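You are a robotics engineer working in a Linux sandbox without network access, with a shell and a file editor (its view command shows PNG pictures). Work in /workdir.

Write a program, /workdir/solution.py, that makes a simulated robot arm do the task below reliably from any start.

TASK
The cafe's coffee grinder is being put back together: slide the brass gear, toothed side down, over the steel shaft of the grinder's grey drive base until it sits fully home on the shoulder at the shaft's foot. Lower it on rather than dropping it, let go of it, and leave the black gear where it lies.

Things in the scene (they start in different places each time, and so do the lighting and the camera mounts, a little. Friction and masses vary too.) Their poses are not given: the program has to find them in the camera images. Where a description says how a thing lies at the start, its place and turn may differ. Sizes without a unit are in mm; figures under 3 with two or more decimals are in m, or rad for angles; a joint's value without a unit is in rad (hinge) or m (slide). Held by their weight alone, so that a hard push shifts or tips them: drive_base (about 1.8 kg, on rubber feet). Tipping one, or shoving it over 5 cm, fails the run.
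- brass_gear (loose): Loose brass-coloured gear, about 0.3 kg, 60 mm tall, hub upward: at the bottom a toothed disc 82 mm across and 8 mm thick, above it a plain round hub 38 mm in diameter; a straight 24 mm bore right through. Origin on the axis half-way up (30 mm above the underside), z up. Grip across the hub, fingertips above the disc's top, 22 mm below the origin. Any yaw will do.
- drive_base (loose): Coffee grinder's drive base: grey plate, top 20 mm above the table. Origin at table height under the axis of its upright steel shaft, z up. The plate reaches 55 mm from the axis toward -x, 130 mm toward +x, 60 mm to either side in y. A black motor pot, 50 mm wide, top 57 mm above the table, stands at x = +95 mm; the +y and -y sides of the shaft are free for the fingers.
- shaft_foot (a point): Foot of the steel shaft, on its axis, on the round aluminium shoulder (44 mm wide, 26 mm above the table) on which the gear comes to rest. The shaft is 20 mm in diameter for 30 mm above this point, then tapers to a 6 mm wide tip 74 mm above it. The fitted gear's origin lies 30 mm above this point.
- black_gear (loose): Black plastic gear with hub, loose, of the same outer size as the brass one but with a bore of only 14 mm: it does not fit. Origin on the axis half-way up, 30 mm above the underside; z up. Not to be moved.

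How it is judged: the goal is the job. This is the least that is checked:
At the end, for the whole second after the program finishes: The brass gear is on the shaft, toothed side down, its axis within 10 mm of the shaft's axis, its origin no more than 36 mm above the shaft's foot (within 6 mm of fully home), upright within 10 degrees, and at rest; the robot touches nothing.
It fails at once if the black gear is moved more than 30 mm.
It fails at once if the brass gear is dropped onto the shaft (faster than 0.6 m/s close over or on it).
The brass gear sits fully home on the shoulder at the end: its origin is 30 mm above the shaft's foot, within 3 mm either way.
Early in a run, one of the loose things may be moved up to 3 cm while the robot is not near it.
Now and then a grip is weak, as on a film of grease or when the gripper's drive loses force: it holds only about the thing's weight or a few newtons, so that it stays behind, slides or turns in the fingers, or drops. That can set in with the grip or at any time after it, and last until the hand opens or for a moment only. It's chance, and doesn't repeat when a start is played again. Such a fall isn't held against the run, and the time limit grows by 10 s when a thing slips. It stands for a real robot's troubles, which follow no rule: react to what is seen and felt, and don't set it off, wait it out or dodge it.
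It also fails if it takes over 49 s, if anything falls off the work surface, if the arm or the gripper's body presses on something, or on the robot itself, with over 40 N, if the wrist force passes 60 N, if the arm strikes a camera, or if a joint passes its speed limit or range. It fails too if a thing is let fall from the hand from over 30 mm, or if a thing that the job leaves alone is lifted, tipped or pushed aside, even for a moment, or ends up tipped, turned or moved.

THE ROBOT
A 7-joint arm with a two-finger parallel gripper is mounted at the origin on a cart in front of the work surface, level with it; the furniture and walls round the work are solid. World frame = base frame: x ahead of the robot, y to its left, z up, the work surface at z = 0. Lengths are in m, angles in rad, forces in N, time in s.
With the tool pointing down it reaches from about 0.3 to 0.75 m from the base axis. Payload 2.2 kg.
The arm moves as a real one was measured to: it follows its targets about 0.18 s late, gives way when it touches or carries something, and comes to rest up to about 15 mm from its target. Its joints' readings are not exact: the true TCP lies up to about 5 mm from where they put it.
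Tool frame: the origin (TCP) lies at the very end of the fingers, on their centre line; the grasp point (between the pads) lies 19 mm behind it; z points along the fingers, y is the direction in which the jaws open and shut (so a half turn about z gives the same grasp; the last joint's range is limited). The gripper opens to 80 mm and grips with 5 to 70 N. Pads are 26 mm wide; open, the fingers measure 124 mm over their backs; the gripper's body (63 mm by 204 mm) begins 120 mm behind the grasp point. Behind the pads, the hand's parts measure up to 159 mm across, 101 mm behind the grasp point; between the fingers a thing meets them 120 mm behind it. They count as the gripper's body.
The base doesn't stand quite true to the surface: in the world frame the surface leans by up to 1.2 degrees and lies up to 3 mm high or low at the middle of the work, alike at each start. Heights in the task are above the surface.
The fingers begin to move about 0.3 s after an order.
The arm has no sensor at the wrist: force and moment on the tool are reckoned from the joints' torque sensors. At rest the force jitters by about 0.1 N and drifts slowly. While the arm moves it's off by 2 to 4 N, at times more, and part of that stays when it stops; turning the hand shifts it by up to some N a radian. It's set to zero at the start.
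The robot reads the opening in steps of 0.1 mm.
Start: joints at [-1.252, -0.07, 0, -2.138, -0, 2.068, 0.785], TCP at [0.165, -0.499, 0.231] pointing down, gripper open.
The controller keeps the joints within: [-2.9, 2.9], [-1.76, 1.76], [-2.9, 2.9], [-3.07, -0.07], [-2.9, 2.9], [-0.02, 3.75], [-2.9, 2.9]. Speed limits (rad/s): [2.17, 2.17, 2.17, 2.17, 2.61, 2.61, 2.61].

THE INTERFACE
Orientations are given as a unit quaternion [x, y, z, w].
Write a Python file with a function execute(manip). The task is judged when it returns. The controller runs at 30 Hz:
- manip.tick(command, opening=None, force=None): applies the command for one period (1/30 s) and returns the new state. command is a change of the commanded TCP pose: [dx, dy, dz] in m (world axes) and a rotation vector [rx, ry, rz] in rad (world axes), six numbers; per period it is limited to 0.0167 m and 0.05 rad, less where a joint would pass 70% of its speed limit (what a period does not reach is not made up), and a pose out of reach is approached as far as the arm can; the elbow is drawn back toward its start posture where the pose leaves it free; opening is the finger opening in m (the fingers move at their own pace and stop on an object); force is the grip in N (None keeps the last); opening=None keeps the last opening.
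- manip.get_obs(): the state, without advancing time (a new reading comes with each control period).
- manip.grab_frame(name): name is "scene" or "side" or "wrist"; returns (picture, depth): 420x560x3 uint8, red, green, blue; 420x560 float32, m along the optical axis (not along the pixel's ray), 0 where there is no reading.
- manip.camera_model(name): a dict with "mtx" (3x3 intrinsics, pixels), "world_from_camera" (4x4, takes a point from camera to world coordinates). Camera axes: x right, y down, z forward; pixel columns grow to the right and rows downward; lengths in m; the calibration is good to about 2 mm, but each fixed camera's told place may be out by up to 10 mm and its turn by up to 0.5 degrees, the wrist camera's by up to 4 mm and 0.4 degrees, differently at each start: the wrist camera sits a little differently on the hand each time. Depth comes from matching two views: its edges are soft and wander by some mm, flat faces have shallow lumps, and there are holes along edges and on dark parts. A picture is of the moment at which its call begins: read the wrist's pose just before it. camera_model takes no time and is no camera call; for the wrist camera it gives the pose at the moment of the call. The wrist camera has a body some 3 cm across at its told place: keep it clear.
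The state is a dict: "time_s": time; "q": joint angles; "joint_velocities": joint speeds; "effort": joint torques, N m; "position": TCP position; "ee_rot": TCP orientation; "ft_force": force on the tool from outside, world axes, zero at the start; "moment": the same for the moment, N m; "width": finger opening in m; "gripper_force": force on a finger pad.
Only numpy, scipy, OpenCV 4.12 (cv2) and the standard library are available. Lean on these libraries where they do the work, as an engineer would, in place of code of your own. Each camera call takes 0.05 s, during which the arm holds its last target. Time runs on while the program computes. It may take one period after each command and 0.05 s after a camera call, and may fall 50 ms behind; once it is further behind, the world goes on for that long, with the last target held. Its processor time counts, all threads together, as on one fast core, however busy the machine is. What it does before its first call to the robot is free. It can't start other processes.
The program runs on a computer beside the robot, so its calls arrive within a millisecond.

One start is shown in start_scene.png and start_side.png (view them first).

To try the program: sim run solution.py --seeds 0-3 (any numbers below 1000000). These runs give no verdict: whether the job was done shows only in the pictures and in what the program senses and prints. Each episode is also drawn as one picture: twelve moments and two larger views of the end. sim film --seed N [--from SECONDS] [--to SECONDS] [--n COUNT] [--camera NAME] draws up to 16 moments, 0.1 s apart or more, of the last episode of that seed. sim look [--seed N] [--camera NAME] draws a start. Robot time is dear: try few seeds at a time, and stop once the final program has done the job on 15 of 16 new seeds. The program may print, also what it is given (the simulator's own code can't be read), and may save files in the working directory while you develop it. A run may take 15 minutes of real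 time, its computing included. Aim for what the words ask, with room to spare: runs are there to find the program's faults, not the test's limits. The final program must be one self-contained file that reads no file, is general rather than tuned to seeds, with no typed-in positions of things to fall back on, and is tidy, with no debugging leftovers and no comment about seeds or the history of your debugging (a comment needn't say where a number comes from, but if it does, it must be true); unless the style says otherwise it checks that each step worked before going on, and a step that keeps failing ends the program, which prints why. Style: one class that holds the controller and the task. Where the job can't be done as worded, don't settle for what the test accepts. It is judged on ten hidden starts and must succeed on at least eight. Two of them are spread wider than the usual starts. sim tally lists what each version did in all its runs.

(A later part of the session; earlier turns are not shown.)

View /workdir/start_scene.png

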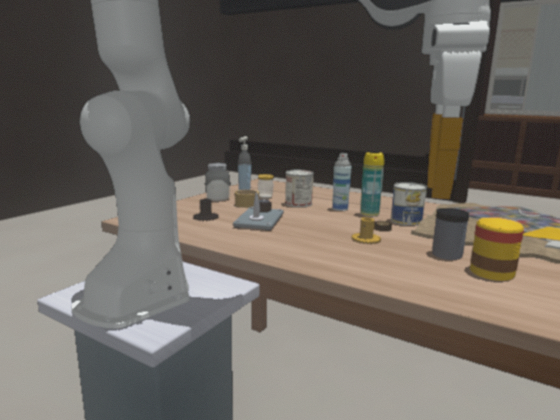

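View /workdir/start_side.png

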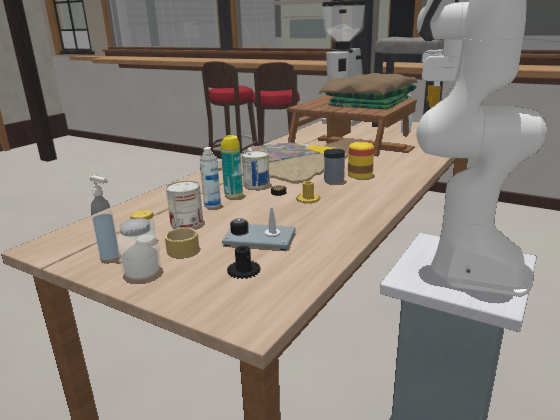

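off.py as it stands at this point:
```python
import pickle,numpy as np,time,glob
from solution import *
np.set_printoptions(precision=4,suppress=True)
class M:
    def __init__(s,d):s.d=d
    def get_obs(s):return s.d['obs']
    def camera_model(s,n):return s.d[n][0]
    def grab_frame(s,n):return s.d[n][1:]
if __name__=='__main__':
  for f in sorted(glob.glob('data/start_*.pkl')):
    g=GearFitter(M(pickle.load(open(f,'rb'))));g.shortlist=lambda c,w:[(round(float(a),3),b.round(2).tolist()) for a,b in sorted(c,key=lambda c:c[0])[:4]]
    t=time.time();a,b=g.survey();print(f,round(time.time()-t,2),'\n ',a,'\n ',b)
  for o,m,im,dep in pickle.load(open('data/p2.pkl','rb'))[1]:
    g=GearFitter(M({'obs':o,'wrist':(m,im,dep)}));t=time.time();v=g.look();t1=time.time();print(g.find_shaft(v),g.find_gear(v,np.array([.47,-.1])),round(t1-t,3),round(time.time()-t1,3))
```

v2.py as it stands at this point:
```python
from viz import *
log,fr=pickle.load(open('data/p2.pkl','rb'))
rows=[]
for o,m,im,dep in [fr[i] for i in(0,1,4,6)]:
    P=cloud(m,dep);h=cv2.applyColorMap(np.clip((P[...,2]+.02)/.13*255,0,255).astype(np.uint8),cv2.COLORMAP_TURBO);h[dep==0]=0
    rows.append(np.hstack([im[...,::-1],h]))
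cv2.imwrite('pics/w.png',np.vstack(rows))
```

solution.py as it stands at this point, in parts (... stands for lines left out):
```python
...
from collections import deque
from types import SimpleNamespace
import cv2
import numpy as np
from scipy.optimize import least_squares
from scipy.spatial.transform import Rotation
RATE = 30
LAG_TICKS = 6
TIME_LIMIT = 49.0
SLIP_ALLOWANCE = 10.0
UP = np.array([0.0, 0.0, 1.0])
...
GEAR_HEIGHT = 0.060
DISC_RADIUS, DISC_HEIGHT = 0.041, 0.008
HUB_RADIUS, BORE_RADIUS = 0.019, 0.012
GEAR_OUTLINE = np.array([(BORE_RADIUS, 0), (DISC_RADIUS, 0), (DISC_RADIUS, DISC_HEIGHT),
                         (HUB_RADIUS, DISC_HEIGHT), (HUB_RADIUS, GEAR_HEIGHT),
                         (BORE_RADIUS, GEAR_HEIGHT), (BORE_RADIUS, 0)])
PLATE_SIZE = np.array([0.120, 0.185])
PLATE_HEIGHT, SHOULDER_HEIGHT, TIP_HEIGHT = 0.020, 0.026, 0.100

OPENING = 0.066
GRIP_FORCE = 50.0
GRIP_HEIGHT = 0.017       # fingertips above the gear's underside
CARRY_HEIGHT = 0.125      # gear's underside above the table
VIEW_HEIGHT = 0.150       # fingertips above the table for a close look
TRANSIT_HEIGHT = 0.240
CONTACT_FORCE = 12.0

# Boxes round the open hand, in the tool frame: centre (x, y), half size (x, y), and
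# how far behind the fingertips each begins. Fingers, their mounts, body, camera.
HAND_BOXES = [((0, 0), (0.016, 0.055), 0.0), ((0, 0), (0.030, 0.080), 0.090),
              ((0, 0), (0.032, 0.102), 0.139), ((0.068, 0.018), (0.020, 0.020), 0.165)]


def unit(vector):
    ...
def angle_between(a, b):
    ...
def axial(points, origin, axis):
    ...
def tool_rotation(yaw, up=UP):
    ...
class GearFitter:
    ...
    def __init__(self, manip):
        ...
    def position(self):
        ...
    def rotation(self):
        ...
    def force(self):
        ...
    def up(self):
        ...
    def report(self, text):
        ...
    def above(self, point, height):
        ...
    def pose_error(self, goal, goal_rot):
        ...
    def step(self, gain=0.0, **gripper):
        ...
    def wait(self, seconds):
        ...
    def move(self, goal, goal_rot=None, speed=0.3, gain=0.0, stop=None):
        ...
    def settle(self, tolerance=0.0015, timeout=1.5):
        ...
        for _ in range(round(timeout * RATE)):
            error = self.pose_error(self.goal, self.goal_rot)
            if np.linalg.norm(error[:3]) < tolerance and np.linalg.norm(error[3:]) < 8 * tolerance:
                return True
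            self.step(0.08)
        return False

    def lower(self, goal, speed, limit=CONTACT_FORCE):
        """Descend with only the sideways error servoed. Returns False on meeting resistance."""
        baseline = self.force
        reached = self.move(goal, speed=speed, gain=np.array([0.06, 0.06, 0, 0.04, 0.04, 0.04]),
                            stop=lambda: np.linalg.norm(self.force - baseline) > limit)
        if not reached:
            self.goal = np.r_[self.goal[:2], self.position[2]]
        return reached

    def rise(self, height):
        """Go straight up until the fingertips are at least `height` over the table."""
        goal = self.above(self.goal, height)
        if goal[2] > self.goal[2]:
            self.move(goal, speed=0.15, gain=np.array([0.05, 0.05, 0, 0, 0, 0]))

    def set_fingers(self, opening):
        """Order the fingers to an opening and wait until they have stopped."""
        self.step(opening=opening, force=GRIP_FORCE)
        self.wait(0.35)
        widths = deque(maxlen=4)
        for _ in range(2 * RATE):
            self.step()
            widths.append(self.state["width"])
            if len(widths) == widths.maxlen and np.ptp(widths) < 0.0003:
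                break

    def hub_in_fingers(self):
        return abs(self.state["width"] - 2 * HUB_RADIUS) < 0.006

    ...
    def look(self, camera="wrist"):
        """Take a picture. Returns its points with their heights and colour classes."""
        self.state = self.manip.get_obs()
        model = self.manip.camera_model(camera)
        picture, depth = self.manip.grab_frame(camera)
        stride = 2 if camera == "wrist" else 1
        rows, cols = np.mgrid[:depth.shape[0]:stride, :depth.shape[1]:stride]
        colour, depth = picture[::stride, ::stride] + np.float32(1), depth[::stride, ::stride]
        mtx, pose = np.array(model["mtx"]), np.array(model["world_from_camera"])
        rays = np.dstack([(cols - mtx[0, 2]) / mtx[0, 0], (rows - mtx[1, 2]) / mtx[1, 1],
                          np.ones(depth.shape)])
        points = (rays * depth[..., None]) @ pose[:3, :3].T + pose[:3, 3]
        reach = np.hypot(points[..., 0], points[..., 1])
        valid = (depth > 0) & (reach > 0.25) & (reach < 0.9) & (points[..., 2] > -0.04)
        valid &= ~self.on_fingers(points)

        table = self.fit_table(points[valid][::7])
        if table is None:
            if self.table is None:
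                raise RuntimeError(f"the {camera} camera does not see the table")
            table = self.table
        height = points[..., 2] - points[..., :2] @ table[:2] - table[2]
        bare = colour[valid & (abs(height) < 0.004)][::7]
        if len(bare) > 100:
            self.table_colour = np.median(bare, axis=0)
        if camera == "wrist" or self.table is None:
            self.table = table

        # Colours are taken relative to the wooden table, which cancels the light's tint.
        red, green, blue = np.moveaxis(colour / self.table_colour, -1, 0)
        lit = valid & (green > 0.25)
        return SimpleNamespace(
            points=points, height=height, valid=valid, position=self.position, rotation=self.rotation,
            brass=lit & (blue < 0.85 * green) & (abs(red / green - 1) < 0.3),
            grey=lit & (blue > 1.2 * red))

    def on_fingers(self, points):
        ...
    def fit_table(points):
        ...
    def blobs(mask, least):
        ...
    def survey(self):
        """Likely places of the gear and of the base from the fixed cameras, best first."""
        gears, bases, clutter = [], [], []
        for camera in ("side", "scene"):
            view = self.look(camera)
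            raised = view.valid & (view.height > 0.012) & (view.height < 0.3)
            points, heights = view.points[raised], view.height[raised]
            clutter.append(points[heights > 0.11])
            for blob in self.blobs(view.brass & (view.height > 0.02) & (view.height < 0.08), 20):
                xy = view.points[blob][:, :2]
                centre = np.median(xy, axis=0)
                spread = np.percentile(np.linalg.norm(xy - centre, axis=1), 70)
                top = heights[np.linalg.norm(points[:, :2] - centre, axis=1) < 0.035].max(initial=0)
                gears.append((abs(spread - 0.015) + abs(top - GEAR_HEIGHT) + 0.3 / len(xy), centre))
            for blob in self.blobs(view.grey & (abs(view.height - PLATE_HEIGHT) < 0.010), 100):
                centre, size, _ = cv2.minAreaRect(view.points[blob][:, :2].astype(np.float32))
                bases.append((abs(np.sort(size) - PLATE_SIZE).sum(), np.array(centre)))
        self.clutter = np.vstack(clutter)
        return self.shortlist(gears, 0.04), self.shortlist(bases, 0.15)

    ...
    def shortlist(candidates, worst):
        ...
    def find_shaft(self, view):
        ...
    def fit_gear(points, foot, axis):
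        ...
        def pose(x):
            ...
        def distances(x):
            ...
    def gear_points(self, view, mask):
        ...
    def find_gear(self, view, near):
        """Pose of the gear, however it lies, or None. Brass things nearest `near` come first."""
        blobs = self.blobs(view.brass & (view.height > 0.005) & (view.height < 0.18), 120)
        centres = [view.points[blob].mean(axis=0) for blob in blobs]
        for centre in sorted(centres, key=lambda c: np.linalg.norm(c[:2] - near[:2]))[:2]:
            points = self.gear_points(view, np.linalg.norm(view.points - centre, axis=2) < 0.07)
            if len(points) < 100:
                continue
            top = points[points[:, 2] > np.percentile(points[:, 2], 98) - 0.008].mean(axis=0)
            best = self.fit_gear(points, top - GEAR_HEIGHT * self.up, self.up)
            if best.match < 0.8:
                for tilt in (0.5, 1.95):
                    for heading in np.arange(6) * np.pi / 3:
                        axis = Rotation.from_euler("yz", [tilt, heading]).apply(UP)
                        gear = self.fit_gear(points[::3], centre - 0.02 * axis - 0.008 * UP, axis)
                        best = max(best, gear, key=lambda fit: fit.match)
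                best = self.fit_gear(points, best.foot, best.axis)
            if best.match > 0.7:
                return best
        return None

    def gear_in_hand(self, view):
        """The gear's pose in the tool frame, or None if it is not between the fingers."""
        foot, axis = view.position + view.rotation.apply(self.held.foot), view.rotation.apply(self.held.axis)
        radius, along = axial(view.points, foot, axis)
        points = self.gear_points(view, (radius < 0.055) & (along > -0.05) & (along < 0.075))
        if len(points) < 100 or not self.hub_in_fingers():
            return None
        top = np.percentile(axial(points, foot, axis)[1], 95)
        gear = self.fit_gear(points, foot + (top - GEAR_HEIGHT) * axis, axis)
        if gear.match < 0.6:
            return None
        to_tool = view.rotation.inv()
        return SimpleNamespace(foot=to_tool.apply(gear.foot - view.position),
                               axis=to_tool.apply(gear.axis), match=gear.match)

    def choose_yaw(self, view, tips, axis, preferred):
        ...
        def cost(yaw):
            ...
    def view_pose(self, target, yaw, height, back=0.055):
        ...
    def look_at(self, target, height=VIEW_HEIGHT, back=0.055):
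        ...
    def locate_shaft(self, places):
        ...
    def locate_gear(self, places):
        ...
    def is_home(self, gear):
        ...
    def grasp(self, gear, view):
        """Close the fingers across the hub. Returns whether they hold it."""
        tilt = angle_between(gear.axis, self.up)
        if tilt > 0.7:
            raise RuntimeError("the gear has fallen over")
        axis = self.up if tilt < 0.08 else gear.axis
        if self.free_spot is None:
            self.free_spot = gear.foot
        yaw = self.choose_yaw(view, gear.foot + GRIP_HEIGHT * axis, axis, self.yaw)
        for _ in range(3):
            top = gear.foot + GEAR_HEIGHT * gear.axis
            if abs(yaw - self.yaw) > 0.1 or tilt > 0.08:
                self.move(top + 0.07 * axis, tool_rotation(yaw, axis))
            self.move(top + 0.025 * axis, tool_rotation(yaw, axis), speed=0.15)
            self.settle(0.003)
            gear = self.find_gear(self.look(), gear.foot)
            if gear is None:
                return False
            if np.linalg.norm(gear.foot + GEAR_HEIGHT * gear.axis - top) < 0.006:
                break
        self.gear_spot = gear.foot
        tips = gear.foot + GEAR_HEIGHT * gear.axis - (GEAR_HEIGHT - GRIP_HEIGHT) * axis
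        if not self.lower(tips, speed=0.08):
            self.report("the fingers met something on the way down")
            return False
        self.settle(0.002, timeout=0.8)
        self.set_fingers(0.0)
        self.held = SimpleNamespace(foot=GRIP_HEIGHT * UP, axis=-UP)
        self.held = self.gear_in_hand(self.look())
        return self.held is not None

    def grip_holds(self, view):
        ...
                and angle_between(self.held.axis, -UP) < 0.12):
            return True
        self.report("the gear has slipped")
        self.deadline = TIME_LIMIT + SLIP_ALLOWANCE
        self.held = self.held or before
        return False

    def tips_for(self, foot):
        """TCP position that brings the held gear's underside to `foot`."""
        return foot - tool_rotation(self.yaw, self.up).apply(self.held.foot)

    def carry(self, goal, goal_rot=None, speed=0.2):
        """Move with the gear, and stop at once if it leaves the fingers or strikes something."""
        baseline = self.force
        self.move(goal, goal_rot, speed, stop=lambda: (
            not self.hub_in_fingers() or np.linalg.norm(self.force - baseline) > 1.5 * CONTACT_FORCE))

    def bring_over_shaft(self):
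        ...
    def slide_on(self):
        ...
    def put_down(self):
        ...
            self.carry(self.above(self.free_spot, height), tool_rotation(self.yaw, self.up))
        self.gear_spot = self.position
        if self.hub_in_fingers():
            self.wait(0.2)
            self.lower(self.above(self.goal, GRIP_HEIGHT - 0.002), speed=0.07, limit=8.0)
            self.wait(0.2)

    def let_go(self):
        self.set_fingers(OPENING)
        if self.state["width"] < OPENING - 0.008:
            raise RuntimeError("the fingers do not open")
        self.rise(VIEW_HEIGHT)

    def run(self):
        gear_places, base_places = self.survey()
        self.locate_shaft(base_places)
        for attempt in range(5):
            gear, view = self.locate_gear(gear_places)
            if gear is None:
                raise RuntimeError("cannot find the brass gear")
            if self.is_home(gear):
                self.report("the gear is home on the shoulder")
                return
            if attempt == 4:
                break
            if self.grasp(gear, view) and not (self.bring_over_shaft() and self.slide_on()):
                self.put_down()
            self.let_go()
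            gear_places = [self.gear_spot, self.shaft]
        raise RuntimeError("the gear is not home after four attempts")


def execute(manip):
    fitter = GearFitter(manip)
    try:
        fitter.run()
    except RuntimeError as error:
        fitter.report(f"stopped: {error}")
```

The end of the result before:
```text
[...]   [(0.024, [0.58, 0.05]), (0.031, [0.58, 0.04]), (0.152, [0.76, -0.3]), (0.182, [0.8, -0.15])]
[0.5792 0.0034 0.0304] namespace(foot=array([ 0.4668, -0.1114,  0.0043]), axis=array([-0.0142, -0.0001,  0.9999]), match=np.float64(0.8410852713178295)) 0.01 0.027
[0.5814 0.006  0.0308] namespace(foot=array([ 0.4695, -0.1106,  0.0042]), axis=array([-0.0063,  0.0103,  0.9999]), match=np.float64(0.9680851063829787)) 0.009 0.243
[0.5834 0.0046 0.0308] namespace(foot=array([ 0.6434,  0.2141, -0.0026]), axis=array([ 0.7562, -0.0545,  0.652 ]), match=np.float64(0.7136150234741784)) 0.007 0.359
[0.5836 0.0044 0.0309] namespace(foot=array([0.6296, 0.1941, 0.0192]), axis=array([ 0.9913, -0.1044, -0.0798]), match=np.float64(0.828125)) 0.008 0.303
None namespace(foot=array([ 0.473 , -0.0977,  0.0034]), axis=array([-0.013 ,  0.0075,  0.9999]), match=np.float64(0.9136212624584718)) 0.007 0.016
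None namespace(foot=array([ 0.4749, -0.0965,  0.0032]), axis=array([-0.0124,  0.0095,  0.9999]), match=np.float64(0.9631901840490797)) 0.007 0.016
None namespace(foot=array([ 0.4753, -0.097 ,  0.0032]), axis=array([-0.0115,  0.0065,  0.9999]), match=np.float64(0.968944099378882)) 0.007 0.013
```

```bash
cd /workdir; python3 - <<'E'
s=open('solution.py').read()
s=s.replace("""            points=points, height=height, valid=valid, position=self.position, rotation=self.rotation,
""","""            points=points, height=height, valid=valid, position=self.position, rotation=self.rotation,
            projection=np.diag([1 / stride, 1 / stride, 1]) @ mtx @ np.linalg.inv(pose)[:3],
""")
s=s.replace("""            if best.match > 0.7:
                return best
        return None
""","""            if best.match > 0.7 and self.fills_outline(view, best):
                return best
        return None

    @staticmethod
    def fills_outline(view, gear):
        \"\"\"Whether the picture shows brass where a gear in this pose would be.\"\"\"
        turns = np.linspace(0, 2 * np.pi, 24, endpoint=False)
        circle = np.c_[np.cos(turns), np.sin(turns)] @ np.linalg.svd(gear.axis[None])[2][1:]
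        samples = np.vstack([gear.foot + radius * circle + along * gear.axis
                             for radius, along in ((0.032, 0.006), (0.016, 0.030), (0.016, 0.056))])
        pixels = np.c_[samples, np.ones(len(samples))] @ view.projection.T
        cols, rows = np.rint(pixels[:, :2] / pixels[:, 2:]).astype(int).T
        inside = (rows >= 0) & (rows < view.valid.shape[0]) & (cols >= 0) & (cols < view.valid.shape[1])
        at = rows[inside], cols[inside]
        return view.brass[at].sum() > max(0.85 * view.valid[at].sum(), 0.5 * len(samples))
""")
open('solution.py','w').write(s)
E
python3 off.py | tail -7
cat > mkdev.py <<'E'
import sys
s=open('solution.py').read().replace('def execute(manip):','def _execute(manip):')
s+='''
import pickle, os
DROP=%s
class Rec:
    def __init__(s,m): s.m=m; s.log=[]; s.fr=[]; s.hook=None
    def get_obs(s): return s.m.get_obs()
    def camera_model(s,n): return s.m.camera_model(n)
    def grab_frame(s,n):
        o=s.m.get_obs(); m=s.m.camera_model(n); r=s.m.grab_frame(n); s.fr.append((n,o,m)+tuple(r)); return r
    def tick(s,c,**k):
        if DROP: k=DROP(s,k)
        o=s.m.tick(c,**k); s.log.append((o,s.f.goal.copy(),s.f.trim.copy())); return o
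class Dev(GearFitter):
    def gear_in_hand(s,v):
        g=super().gear_in_hand(v)
        s.report('  held '+('None' if g is None else f"{(g.foot*1e3).round(1)} {g.axis.round(3)} m={g.match:.2f}")+f" w={s.state['width']:.4f} gf={s.state['gripper_force']:.0f} F={s.force.round(1)} err={(s.pose_error(s.goal,s.goal_rot)[:3]*1e3).round(1)}")
        return g
    def find_shaft(s,v):
        r=super().find_shaft(v); s.report(f'  shaft {None if r is None else (r*1e3).round(1)}'); return r
    def find_gear(s,v,n):
        g=super().find_gear(v,n); s.report('  gear '+('None' if g is None else f"{(g.foot*1e3).round(1)} h={(g.foot[2]-s.above(g.foot,0)[2])*1e3:.1f} m={g.match:.2f}")); return g
    def choose_yaw(s,*a):
        y=super().choose_yaw(*a); s.report(f'  yaw {np.degrees(y):.0f} (pref {np.degrees(a[-1]):.0f})'); return y
def execute(manip):
    r=Rec(manip); f=r.f=Dev(r)
    try: f.run()
    except RuntimeError as e: f.report(f'stopped: {e}')
    finally:
        n=len([x for x in os.listdir('/workdir/data') if x.startswith('run')]); print('log',n)
        pickle.dump((r.log,r.fr),open(f'/workdir/data/run_{n}.pkl','wb'))
'''%(sys.argv[1] if len(sys.argv)>1 else 'None')
open('dev.py','w').write(s)
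E
python3 mkdev.py; sim run dev.py --seeds 0-1
```

```text
[0.5792 0.0034 0.0304] namespace(foot=array([ 0.4668, -0.1114,  0.0043]), axis=array([-0.0142, -0.0001,  0.9999]), match=np.float64(0.8410852713178295)) 0.008 0.021
[0.5814 0.006  0.0308] namespace(foot=array([ 0.4695, -0.1106,  0.0042]), axis=array([-0.0063,  0.0103,  0.9999]), match=np.float64(0.9680851063829787)) 0.007 0.239
[0.5834 0.0046 0.0308] None 0.008 0.351
[0.5836 0.0044 0.0309] None 0.008 0.298
None namespace(foot=array([ 0.473 , -0.0977,  0.0034]), axis=array([-0.013 ,  0.0075,  0.9999]), match=np.float64(0.9136212624584718)) 0.007 0.015
None namespace(foot=array([ 0.4749, -0.0965,  0.0032]), axis=array([-0.0124,  0.0095,  0.9999]), match=np.float64(0.9631901840490797)) 0.007 0.015
None namespace(foot=array([ 0.4753, -0.097 ,  0.0032]), axis=array([-0.0115,  0.0065,  0.9999]), match=np.float64(0.968944099378882)) 0.007 0.013
seed 0: ran (19.08 s, 0.05 s of it while the program computed)
  peaks (forces smoothed over 0.04 s; joint_speed as a share of its limit): {'wrist_N': 3.99, 'joint_speed': 0.3}
  printed:
      2.5 s    shaft [581.2   3.1  30.7]
      2.5 s    yaw -0 (pref -0)
      2.5 s  shaft at [0.581 0.003 0.031]
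      3.9 s    gear [476.2 -96.    3.1] h=-0.2 m=0.95
      3.9 s  gear at [ 0.476 -0.096  0.003], tilted 0 deg
      3.9 s    yaw -0 (pref -0)
      5.5 s    gear [475.6 -96.3   3.3] h=-0.2 m=0.90
      8.2 s    held [-1.   2.3 15.4] [-0.003  0.008 -1.   ] m=0.91 w=0.0342 gf=50 F=[-4.3 -0.4  1. ] err=[-1.9  0.7  1.7]
      8.8 s    held [-1.   2.1 15.4] [-0.005  0.008 -1.   ] m=1.00 w=0.0342 gf=50 F=[-4.6 -0.9 -3.3] err=[-4.7  2.2 10.9]
      9.9 s    held [-0.9  2.3 15.3] [-0.006  0.004 -1.   ] m=1.00 w=0.0342 gf=50 F=[-4.9 -2.7 -1.9] err=[1.7 4.6 6.9]
     10.9 s    held [-1.   2.3 15.4] [-0.001  0.004 -1.   ] m=1.00 w=0.0342 gf=50 F=[-5.2 -1.4 -2.5] err=[6.9 5.  5.5]
     10.9 s    shaft [580.5   5.8  30.8]
     12.7 s    held [-0.7  2.  15.6] [-0.01   0.011 -1.   ] m=1.00 w=0.0342 gf=50 F=[-4.8 -1.3 -3.5] err=[ 0.2  1.7 -1. ]
     15.1 s    held [-1.3  2.  15.4] [-0.001  0.01  -1.   ] m=1.00 w=0.0342 gf=50 F=[-5.2 -1.7 -1.9] err=[-0.3 -0.2 -4. ]
     15.1 s  gear lowered to 0.4 mm over the shoulder
     17.7 s    gear [580.3   4.4  31.1] h=26.2 m=0.97
     17.7 s  gear at [0.58  0.004 0.031], tilted 0 deg
     17.7 s  the gear is home on the shoulder
    log 0
seed 1: ran (20.95 s, 0.05 s of it while the program computed)
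  peaks (forces smoothed over 0.04 s; joint_speed as a share of its limit): {'wrist_N': 4.12, 'joint_speed': 0.41}
  printed:
      2.9 s    shaft [445.3 164.8  29.9]
      2.9 s    yaw 10 (pref 10)
      2.9 s  shaft at [0.445 0.165 0.03 ]
      4.9 s    gear [ 536.5 -296.7    4.7] h=-0.3 m=0.90
      4.9 s  gear at [ 0.537 -0.297  0.005], tilted 0 deg
      4.9 s    yaw 10 (pref 10)
      6.5 s    gear [ 539.2 -298.5    4.7] h=-0.3 m=0.91
      8.4 s    held [-0.8 -1.2 17.7] [-0.001 -0.007 -1.   ] m=0.93 w=0.0353 gf=50 F=[0.3 4.  0.9] err=[-1.9  0.2 -0.5]
      9.0 s    held [-0.6 -1.4 17.8] [-0.004 -0.004 -1.   ] m=0.99 w=0.0353 gf=50 F=[ 0.2  4.6 -2.4] err=[-6.8  1.9 11.9]
     10.0 s    held [-0.5 -1.6 17.8] [-0.009  0.    -1.   ] m=1.00 w=0.0353 gf=50 F=[ 0.3  3.8 -2.9] err=[-8.9  1.   5.8]
     12.7 s    held [-0.6 -1.4 17.7] [-0.006 -0.    -1.   ] m=1.00 w=0.0353 gf=50 F=[ 0.5  4.8 -1.3] err=[-11.3   3.3   7.3]
     12.7 s    shaft [444.6 166.4  29.4]
     14.6 s    held [-0.5 -1.1 17.8] [-0.009 -0.006 -1.   ] m=1.00 w=0.0353 gf=50 F=[ 1.1  4.9 -3.7] err=[-1.2 -1.   1. ]
     17.0 s    held [-0.6 -1.6 17.7] [-0.007 -0.    -1.   ] m=1.00 w=0.0353 gf=50 F=[-0.2  4.  -1.6] err=[ 0.1  0.  -6. ]
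     17.0 s  gear lowered to 2.5 mm over the shoulder
     19.6 s    gear [446.3 166.4  29.6] h=26.0 m=0.98
     19.6 s  gear at [0.446 0.166 0.03 ], tilted 0 deg
     19.6 s  the gear is home on the shoulder
    log 1
seed 0 drawn, picture: /workdir/pics/film_11_0.png
seed 1 drawn, picture: /workdir/pics/film_11_1.png
2 run
```

View /workdir/pics/film_11_1.png

```bash
cd /workdir; cat > tr.py <<'E'
import pickle,sys,numpy as np,cv2
np.set_printoptions(precision=1,suppress=True)
log,fr=pickle.load(open(f'data/run_{sys.argv[1]}.pkl','rb'))
a,b=map(float,sys.argv[2:4])
for o,g,t in log[::3]:
    if a<o['time_s']<b: print(f"{o['time_s']:.2f}",o['position']*1e3,(g-o['position'])*1e3,t[:3]*1e3,o['ft_force'],round(o['width']*1e3,1),round(o['gripper_force'],1))
ims=[cv2.putText(f[3][...,::-1].copy(),'%.1f'%f[1]['time_s'],(5,30),0,1,(0,0,255),2) for f in fr if f[0]=='wrist']
ims=[cv2.resize(i,(373,280)) for i in ims]
while len(ims)%4: ims.append(ims[0]*0)
cv2.imwrite('pics/w.png',np.vstack([np.hstack(ims[i:i+4]) for i in range(0,len(ims),4)]))
E
python3 tr.py 1 12.7 19
```

View /workdir/pics/w.png

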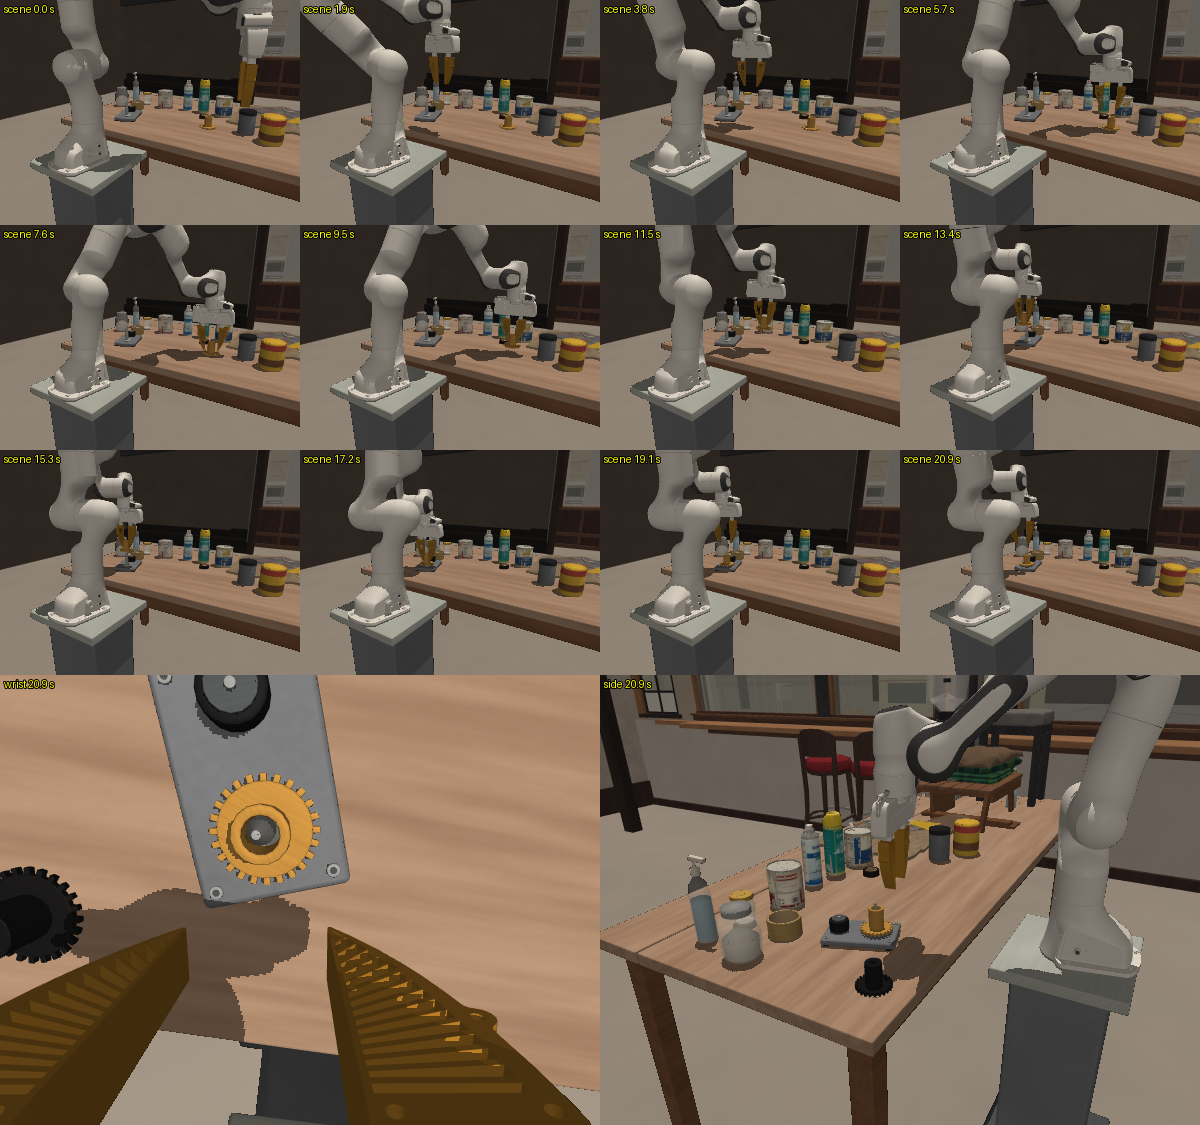

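```text
12.83 [367.7 145.8 134.2] [-8.9  3.   7.4] [ 9.3 -2.2 -1.7] [ 0.6  4.5 -1.4] 35.3 50.0
12.93 [368.1 145.8 134.5] [0.2 5.  7.6] [ 9.3 -2.2 -1.7] [ 0.5  4.7 -1.6] 35.3 50.0
13.03 [370.  145.8 135.3] [12.9  8.   7.6] [ 9.3 -2.2 -1.7] [ 0.2  4.1 -1.5] 35.3 50.0
13.13 [375.1 146.1 137.1] [25.2 11.2  6.7] [ 9.3 -2.2 -1.7] [-0.8  3.7 -1.9] 35.3 50.0
13.23 [385.6 147.6 140.2] [32.1 13.3  4.5] [ 9.3 -2.2 -1.7] [-1.   4.1 -2. ] 35.3 50.0
13.33 [400.4 150.6 143.3] [32.  13.3  2.2] [ 9.3 -2.2 -1.7] [ 0.7  4.4 -2.1] 35.3 50.0
13.43 [416.9 154.2 144.9] [24.9 11.6  1.1] [ 9.3 -2.2 -1.7] [ 1.2  4.5 -1.4] 35.3 50.0
13.53 [431.5 157.6 144.4] [12.3  8.7  1.7] [ 9.3 -2.2 -1.7] [ 2.   4.6 -1.7] 35.3 50.0
13.63 [441.2 159.9 142.2] [2.6 6.4 3.9] [ 9.3 -2.2 -1.7] [ 1.9  4.1 -2.7] 35.3 50.0
13.73 [445.4 161.2 139.7] [-1.6  5.1  6.4] [ 9.3 -1.8 -1.3] [ 1.5  4.7 -3. ] 35.3 50.0
13.83 [446.8 162.1 138.4] [-3.   4.2  7.7] [ 8.7 -0.6  0.4] [ 1.6  4.4 -3.6] 35.3 50.0
13.93 [447.3 163.3 138.9] [-3.5  3.   7.2] [8.  0.3 2.3] [ 1.1  4.4 -3.8] 35.3 50.0
14.03 [447.  165.  140.3] [-3.2  1.2  5.8] [7.1 0.9 3.9] [ 1.3  4.6 -3.6] 35.3 50.0
14.13 [446.5 166.8 141.9] [-2.7 -0.5  4.2] [6.4 1.  5.1] [ 1.3  4.7 -3.5] 35.3 50.0
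14.23 [445.9 167.8 143.2] [-2.1 -1.6  2.9] [5.8 0.8 6.1] [ 1.9  4.9 -3.4] 35.3 50.0
14.33 [445.5 168.2 144.2] [-1.7 -1.9  1.9] [5.3 0.4 6.7] [ 1.4  4.6 -3.4] 35.3 50.0
14.43 [445.2 167.9 144.8] [-1.4 -1.6  1.3] [ 5.  -0.   7.1] [ 1.3  4.8 -3.8] 35.3 50.0
14.53 [445.1 167.4 145.1] [-1.3 -1.1  1. ] [ 4.6 -0.4  7.4] [ 1.2  4.9 -3.7] 35.3 50.0
14.68 [444.9 166.8 145.2] [-1.1 -0.5  0.4] [ 4.4 -0.6  7.4] [ 1.3  5.2 -3.7] 35.3 50.0
14.78 [444.9 166.6 145.2] [-1.  -0.4 -2.3] [ 4.2 -0.7  7.4] [ 1.4  5.1 -3.5] 35.3 50.0
14.88 [444.9 166.5 145.2] [-1.  -0.3 -7.1] [ 4.  -0.7  7.4] [ 1.4  5.3 -3.6] 35.3 50.0
14.98 [444.8 166.3 144.9] [ -0.9  -0.2 -13. ] [ 3.8 -0.8  7.4] [ 1.4  5.2 -3.1] 35.3 50.0
15.08 [444.1 166.  142.6] [ -0.    0.2 -18.3] [ 3.7 -0.8  7.4] [ 1.2  4.5 -2.6] 35.3 50.0
15.18 [443.9 165.8 138.1] [  0.3   0.3 -22.1] [ 3.7 -0.7  7.4] [ 1.   4.2 -2. ] 35.3 50.0
15.28 [444.6 166.  131.3] [ -0.3   0.  -24.1] [ 3.7 -0.6  7.4] [ 1.   4.7 -2.8] 35.3 50.0
15.38 [445.2 166.  122.5] [ -0.8  -0.1 -24.3] [ 3.6 -0.6  7.4] [ 1.7  4.  -2.5] 35.3 50.0
15.48 [445.4 165.9 112.8] [ -0.9  -0.1 -23.3] [ 3.4 -0.6  7.4] [ 1.6  3.8 -2.2] 35.3 50.0
15.58 [445.4 165.8 103.2] [ -0.8  -0.  -21.8] [ 3.2 -0.6  7.4] [ 1.   3.6 -3.2] 35.3 50.0
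15.68 [445.3 165.7  94.2] [ -0.6   0.  -20. ] [ 3.  -0.6  7.4] [ 0.8  4.2 -3.1] 35.3 50.0
15.78 [445.2 165.7  86.2] [ -0.5   0.  -17.7] [ 2.9 -0.6  7.4] [ 0.3  4.5 -3.4] 35.3 50.0
15.88 [445.1 165.7  79.2] [ -0.4   0.  -14.9] [ 2.8 -0.6  7.4] [-0.   4.4 -3. ] 35.3 50.0
15.98 [445.1 165.7  73.7] [ -0.3   0.  -11.4] [ 2.7 -0.6  7.4] [-0.3  4.2 -3.1] 35.3 50.0
16.08 [445.1 165.7  70. ] [-0.4 -0.  -8.3] [ 2.7 -0.6  7.4] [-0.2  3.7 -2.5] 35.3 50.0
16.18 [445.3 165.8  68.1] [-0.5 -0.2 -8.9] [ 2.6 -0.6  7.4] [-0.3  3.8 -2.3] 35.3 50.0
16.28 [445.5 165.9  67.1] [ -0.7  -0.3 -11.6] [ 2.5 -0.6  7.4] [-0.2  3.9 -2. ] 35.3 50.0
16.38 [445.7 165.9  65.5] [ -0.8  -0.3 -14.2] [ 2.4 -0.7  7.4] [-0.1  3.5 -1.8] 35.3 50.0
16.48 [445.6 165.8  62.5] [ -0.6  -0.2 -15.2] [ 2.2 -0.7  7.4] [-0.1  3.5 -2. ] 35.3 50.0
16.58 [445.3 165.6  58.5] [ -0.2  -0.  -14.1] [ 2.1 -0.7  7.4] [ 0.2  4.  -1.8] 35.3 50.0
16.68 [445.  165.4  54.3] [  0.1   0.1 -11.1] [ 2.1 -0.7  7.4] [-0.2  4.3 -1.6] 35.3 50.0
16.78 [445.  165.5  51.1] [ 0.1  0.  -7.9] [ 2.1 -0.7  7.4] [-0.   3.8 -1.9] 35.3 50.0
16.88 [444.9 165.5  49.5] [ 0.1 -0.  -6.3] [ 2.1 -0.7  7.4] [ 0.   4.1 -2. ] 35.3 50.0
16.98 [445.  165.5  49.2] [ 0.1  0.  -6. ] [ 2.1 -0.7  7.4] [-0.2  4.  -1.6] 35.3 50.0
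17.13 [445.  165.5  49.2] [ 0.  0. -6.] [ 2.1 -0.7  7.4] [-0.2  4.1 -1.6] 35.3 50.0
17.23 [445.1 165.5  49.2] [-0.  0. -6.] [ 2.1 -0.7  7.4] [-0.1  4.2 -1.6] 35.3 50.0
17.33 [445.1 165.5  49.2] [-0.   0.1 -6. ] [ 2.1 -0.7  7.4] [-0.3  4.2 -1.8] 35.3 50.0
17.43 [445.3 165.5  49.3] [-0.3 -0.  -6. ] [ 2.1 -0.7  7.4] [-0.1  4.1  1.2] 41.6 0.0
17.53 [446.1 165.7  49.5] [-1.  -0.2 -6.2] [ 2.1 -0.7  7.4] [-0.1  4.   0.6] 51.1 0.0
17.63 [446.4 165.8  49.5] [-1.3 -0.3 -6.3] [ 2.1 -0.7  7.4] [-0.3  4.2  0.7] 61.0 0.0
17.73 [446.5 165.8  49.6] [-1.4 -0.2 -6.3] [ 2.1 -0.7  7.4] [-0.3  4.2  0.6] 65.3 0.0
17.83 [446.5 165.7  49.6] [-1.4 -0.2 -6.3] [ 2.1 -0.7  7.4] [-0.4  4.4  0.6] 65.9 0.0
17.93 [446.5 165.7  49.6] [-1.4 -0.2 -4.3] [ 1.9 -0.7  7.4] [-0.4  4.5  0.7] 65.9 0.0
18.03 [446.5 165.7  49.6] [-1.5 -0.2  5.1] [ 1.7 -0.8  7.4] [-0.3  4.3  0.5] 65.9 0.0
18.13 [447.4 166.   51.2] [-2.3 -0.5 18.5] [ 1.5 -0.8  7.4] [ 0.1  4.  -0.4] 65.9 0.0
18.23 [448.4 166.2  57.7] [-3.4 -0.6 30.6] [ 1.1 -0.9  7.4] [ 0.3  3.2 -0.9] 65.9 0.0
18.33 [448.8 165.7  70.8] [-3.7 -0.2 37.1] [ 0.5 -1.   7.4] [ 0.4  3.3 -1. ] 65.9 0.0
18.43 [449.5 165.1  89.7] [-4.4  0.4 36.7] [-0.  -1.   7.4] [ 0.3  4.1 -1.2] 65.9 0.0
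18.53 [449.9 164.6 111.2] [-4.9  0.9 30.4] [-0.7 -0.9  7.4] [ 1.   4.3 -0.3] 65.9 0.0
18.63 [449.6 164.  131.4] [-4.6  1.5 19.6] [-1.5 -0.7  7.4] [ 1.7  4.3 -0.1] 65.9 0.0
18.73 [448.6 163.5 147.2] [-4.   2.   5.8] [-1.9 -0.6  7.4] [ 1.7  3.3 -0.2] 65.9 0.0
18.83 [447.2 163.1 156.2] [-9.1  1.3 -3.2] [-1.9 -0.6  7.4] [ 1.4  3.6 -0.1] 65.9 0.0
18.93 [445.5 163.1 159.2] [-18.9  -0.5  -6.5] [-1.9 -0.6  7.4] [2.  3.1 0.1] 65.9 0.0
```

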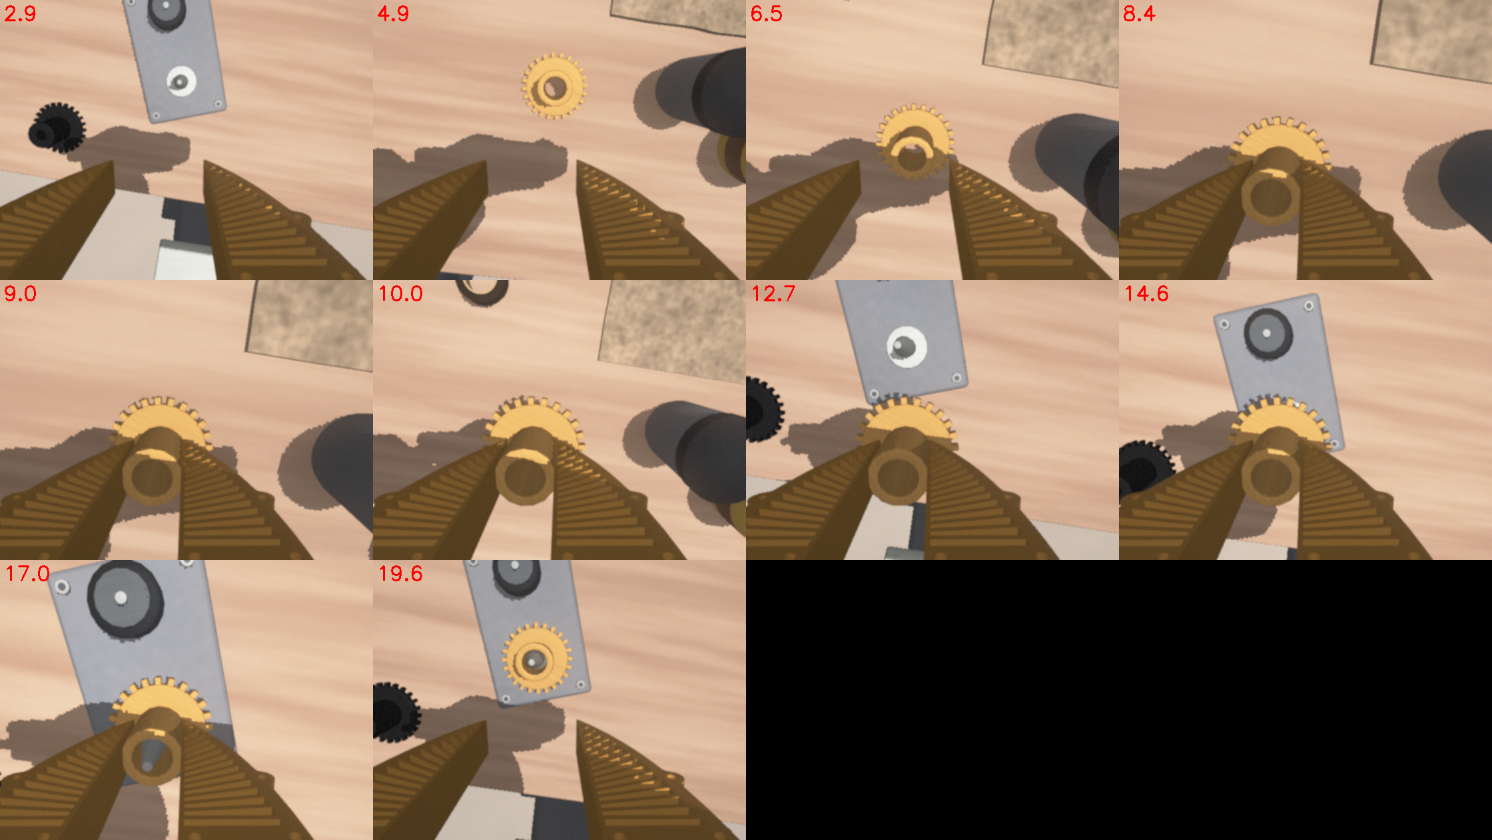

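```bash
cd /workdir; python3 - <<'E'
s=open('solution.py').read()
def rep(a,b):
    global s
    assert s.count(a)==1,a
    s=s.replace(a,b)
def block(a,b,new):
    global s
    i=s.index(a);j=s.index(b,i);s=s[:i]+new+s[j:]
rep("CONTACT_FORCE = 12.0\n","""SEAT_FORCE = 6.0          # rise in upward force that tells the gear is resting on something
BUMP_FORCE = 12.0

# Integral gains per period on the pose error (x, y, z, and the three turns).
HOLD_LINE = np.array([0.06, 0.06, 0, 0.04, 0.04, 0.04])
HOLD_LEVEL = np.array([0, 0, 0.04, 0, 0, 0])
""")
block("    def lower(","    def set_fingers",'''    def guarded_move(self, goal, goal_rot=None, speed=0.2, gain=0.0):
        """Move, but halt and return False on a bump or if the gear leaves the fingers."""
        baseline, holding = self.force, self.hub_in_fingers()
        reached = self.move(goal, goal_rot, speed, gain, stop=lambda: (
            np.linalg.norm(self.force - baseline) > BUMP_FORCE or (holding and not self.hub_in_fingers())))
        if not reached:
            self.goal = self.position
        return reached

    def set_down(self, goal):
        """Lower the gear until it is felt to rest on something, which is expected at `goal`."""
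        baseline = self.force[2]
        if (self.goal[2] < goal[2] + 0.010
                or self.guarded_move(goal + 0.008 * self.up, speed=0.06, gain=HOLD_LINE)):
            while (self.force[2] - baseline < SEAT_FORCE and self.goal[2] > goal[2] - 0.035
                   and self.hub_in_fingers()):
                self.goal = self.goal - 0.025 / RATE * self.up
                self.step(HOLD_LINE)
        # Take the pressure off, so that the hand does not lurch when it opens.
        self.goal, self.trim[2] = np.r_[self.goal[:2], self.position[2]], 0.0
        self.wait(0.2)

    def rise(self, height):
        """Go straight up until the fingertips are at least `height` over the table."""
        goal = self.above(self.goal, height)
        if goal[2] > self.goal[2]:
            self.move(goal, speed=0.12, gain=HOLD_LINE)

''')
rep('return abs(self.state["width"] - 2 * HUB_RADIUS) < 0.006','return 0.028 < self.state["width"] < 0.044')
rep("        self.clutter = np.vstack(clutter)\n","        if self.clutter is None:\n            self.clutter = np.vstack(clutter)\n")
rep("        if self.free_spot is None:\n","        if self.free_spot is None or gear.foot[2] < self.above(gear.foot, 0.003)[2] and tilt < 0.08:\n")
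rep("if not self.lower(tips, speed=0.08):","if not self.guarded_move(tips, speed=0.08, gain=HOLD_LINE):")
block("    def carry(","    def let_go",'''    def carry(self, goal, goal_rot=None, speed=0.2, gain=0.0):
        """Move with the gear. Returns a picture from the end, or None if the gear has slipped."""
        reached = self.guarded_move(goal, goal_rot, speed, gain)
        self.wait(0.2)
        view = self.look()
        return view if self.grip_holds(view) and reached else None

    def bring_over_shaft(self):
        """Lift the gear and line it up over the shaft's tip. Returns whether that worked."""
        height = CARRY_HEIGHT + self.held.foot[2]
        if not (self.carry(self.goal - 0.03 * self.goal_rot.apply(UP), speed=0.06)
                and self.carry(self.above(self.goal, height))):
            return False
        for back, higher in ((0.09, 0.0), (0.075, 0.04), (0.11, 0.04)):
            view = self.carry(self.view_pose(self.shaft, self.yaw, height + higher, back),
                              tool_rotation(self.yaw, self.up), gain=HOLD_LEVEL)
            if view is None:
                return False
            shaft = self.find_shaft(view)
            if shaft is not None:
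                break
        else:
            self.report("cannot see the shaft")
            return False
        self.shaft = shaft
        hover = self.tips_for(shaft + (CARRY_HEIGHT - SHOULDER_HEIGHT) * self.up)
        if self.guarded_move(hover, speed=0.15, gain=HOLD_LEVEL):
            self.settle(0.002)
        # A gear that has only slid down in the fingers is still in line with the shaft.
        self.grip_holds(self.look())
        foot, axis = self.held_pose()
        return (self.hub_in_fingers() and axial(foot, shaft, self.up)[0] < 0.007
                and angle_between(axis, self.up) < 0.15)

    def slide_on(self):
        """Lower the gear down the shaft. Returns whether it got to the shoulder."""
        self.set_down(self.tips_for(self.shaft))
        self.grip_holds(self.look())
        self.gear_spot = self.shaft
        if not self.hub_in_fingers():
            return False
        foot, _ = self.held_pose()
        gap = foot[2] - self.above(foot, SHOULDER_HEIGHT)[2]
        self.report(f"gear lowered to {gap * 1000:.1f} mm over the shoulder")
        return gap < 0.005

    def put_down(self):
        """Set the gear, if still in the hand, on the table where it came from."""
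        if self.hub_in_fingers() and np.linalg.norm(self.goal[:2] - self.free_spot[:2]) > 0.025:
            height = CARRY_HEIGHT + self.held.foot[2]
            self.rise(height)
            self.carry(self.above(self.free_spot, height), tool_rotation(self.yaw, self.up))
        if self.hub_in_fingers():
            self.set_down(self.above(self.goal, self.held.foot[2]))
        self.gear_spot = self.position

''')
rep('''    def tips_for(''','''    def held_pose(self):
        """The held gear's foot and axis in the world."""
        return self.position + self.rotation.apply(self.held.foot), self.rotation.apply(self.held.axis)

    def tips_for(''')
rep("        foot, axis = view.position + view.rotation.apply(self.held.foot), view.rotation.apply(self.held.axis)\n","        foot, axis = self.held_pose()\n")
rep("to_tool = view.rotation.inv()","to_tool = self.rotation.inv()")
rep("gear.foot - view.position","gear.foot - self.position")
rep(" position=self.position, rotation=self.rotation,","")
rep('''            gear, view = self.locate_gear(gear_places)
''','''            gear, view = self.locate_gear(gear_places)
            if gear is None:
                gear, view = self.locate_gear(self.survey()[0])
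''')
rep("gear_places = [self.gear_spot, self.shaft]","gear_places = [self.gear_spot]")
open('solution.py','w').write(s)
E
python3 mkdev.py; sim run dev.py --seeds 2-9 > out.txt; grep -v "held\|  yaw\|    gear\|drawn" out.txt
```

```text
seed 2: ran (29.47 s)
  peaks (forces smoothed over 0.04 s; joint_speed as a share of its limit): {'wrist_N': 4.81, 'joint_speed': 0.29}
  printed:
      2.6 s    shaft [604.7  38.   30.6]
      2.6 s  shaft at [0.605 0.038 0.031]
      4.2 s  gear at [ 0.57  -0.257  0.004], tilted 0 deg
      8.5 s  the gear has slipped
     13.3 s  gear at [ 0.568 -0.261  0.004], tilted 0 deg
     21.3 s    shaft [604.5  41.4  30.8]
     25.4 s  gear lowered to 0.1 mm over the shoulder
     28.1 s  gear at [0.606 0.039 0.031], tilted 0 deg
     28.1 s  the gear is home on the shoulder
    log 8
seed 3: ran (19.6 s)
  peaks (forces smoothed over 0.04 s; joint_speed as a share of its limit): {'wrist_N': 5.6, 'joint_speed': 0.32}
  printed:
      2.5 s    shaft [547.8  16.4  30.2]
      2.5 s  shaft at [0.548 0.016 0.03 ]
      4.3 s  gear at [ 0.514 -0.292  0.004], tilted 0 deg
     11.4 s    shaft [547.5  19.   30.2]
     15.6 s  gear lowered to 0.5 mm over the shoulder
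     18.2 s  gear at [0.55  0.015 0.031], tilted 0 deg
     18.2 s  the gear is home on the shoulder
    log 2
seed 4: ran (19.46 s, 0.06 s of it while the program computed)
  peaks (forces smoothed over 0.04 s; joint_speed as a share of its limit): {'wrist_N': 5.73, 'joint_speed': 0.29}
  printed:
      2.3 s    shaft [529.8 -70.9  25.5]
      2.3 s  shaft at [ 0.53  -0.071  0.025]
      3.7 s  gear at [ 0.517 -0.241 -0.   ], tilted 0 deg
     10.3 s    shaft [530.6 -68.   25.7]
     15.4 s  gear lowered to 0.3 mm over the shoulder
     18.1 s  gear at [ 0.534 -0.068  0.026], tilted 0 deg
     18.1 s  the gear is home on the shoulder
    log 3
seed 5: ran (19.93 s)
  peaks (forces smoothed over 0.04 s; joint_speed as a share of its limit): {'wrist_N': 6.01, 'joint_speed': 0.4}
  printed:
      2.3 s    shaft [436.4  30.   25.5]
      2.3 s  shaft at [0.436 0.03  0.026]
      3.8 s  gear at [0.56  0.166 0.002], tilted 0 deg
     10.7 s    shaft [437.9  33.3  26.1]
     15.9 s  gear lowered to 0.5 mm over the shoulder
     18.6 s  gear at [0.44  0.032 0.026], tilted 0 deg
     18.6 s  the gear is home on the shoulder
    log 4
seed 6: ran (26.05 s)
  peaks (forces smoothed over 0.04 s; joint_speed as a share of its limit): {'wrist_N': 4.87, 'joint_speed': 0.35}
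  printed:
      2.2 s    shaft [441.  -41.   30.6]
      2.2 s  shaft at [ 0.441 -0.041  0.031]
      3.8 s  gear at [0.533 0.156 0.006], tilted 0 deg
     11.1 s  gear at [0.532 0.153 0.006], tilted 0 deg
     17.9 s    shaft [442.9 -38.4  30.9]
     22.0 s  gear lowered to 0.4 mm over the shoulder
     24.7 s  gear at [ 0.445 -0.039  0.031], tilted 0 deg
     24.7 s  the gear is home on the shoulder
    log 6
seed 7: ran (18.77 s)
  peaks (forces smoothed over 0.04 s; joint_speed as a share of its limit): {'wrist_N': 4.87, 'joint_speed': 0.32}
  printed:
      2.5 s    shaft [562.7  49.8  30.5]
      2.5 s  shaft at [0.563 0.05  0.031]
      4.0 s  gear at [ 0.512 -0.159  0.004], tilted 1 deg
     10.6 s    shaft [563.8  52.6  30.6]
     14.7 s  gear lowered to 0.1 mm over the shoulder
     17.4 s  gear at [0.567 0.051 0.031], tilted 0 deg
     17.4 s  the gear is home on the shoulder
    log 5
seed 8: ran (19.83 s)
  peaks (forces smoothed over 0.04 s; joint_speed as a share of its limit): {'wrist_N': 5.47, 'joint_speed': 0.33}
  printed:
      2.5 s    shaft [538.1  41.1  29. ]
      2.5 s  shaft at [0.538 0.041 0.029]
      4.0 s  gear at [0.47  0.226 0.003], tilted 0 deg
     11.5 s    shaft [538.5  44.7  29.3]
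     15.8 s  gear lowered to 0.4 mm over the shoulder
     18.5 s  gear at [0.537 0.045 0.029], tilted 0 deg
     18.5 s  the gear is home on the shoulder
    log 7
seed 9: ran (21.1 s)
  peaks (forces smoothed over 0.04 s; joint_speed as a share of its limit): {'wrist_N': 5.58, 'joint_speed': 0.35}
  printed:
      2.2 s    shaft [461.2 -64.4  30.4]
      2.2 s  shaft at [ 0.461 -0.064  0.03 ]
      4.0 s  gear at [0.554 0.312 0.005], tilted 0 deg
     12.8 s    shaft [462.2 -62.8  30.4]
     17.1 s  gear lowered to -0.0 mm over the shoulder
     19.8 s  gear at [ 0.463 -0.064  0.03 ], tilted 0 deg
     19.8 s  the gear is home on the shoulder
    log 9
8 run
```

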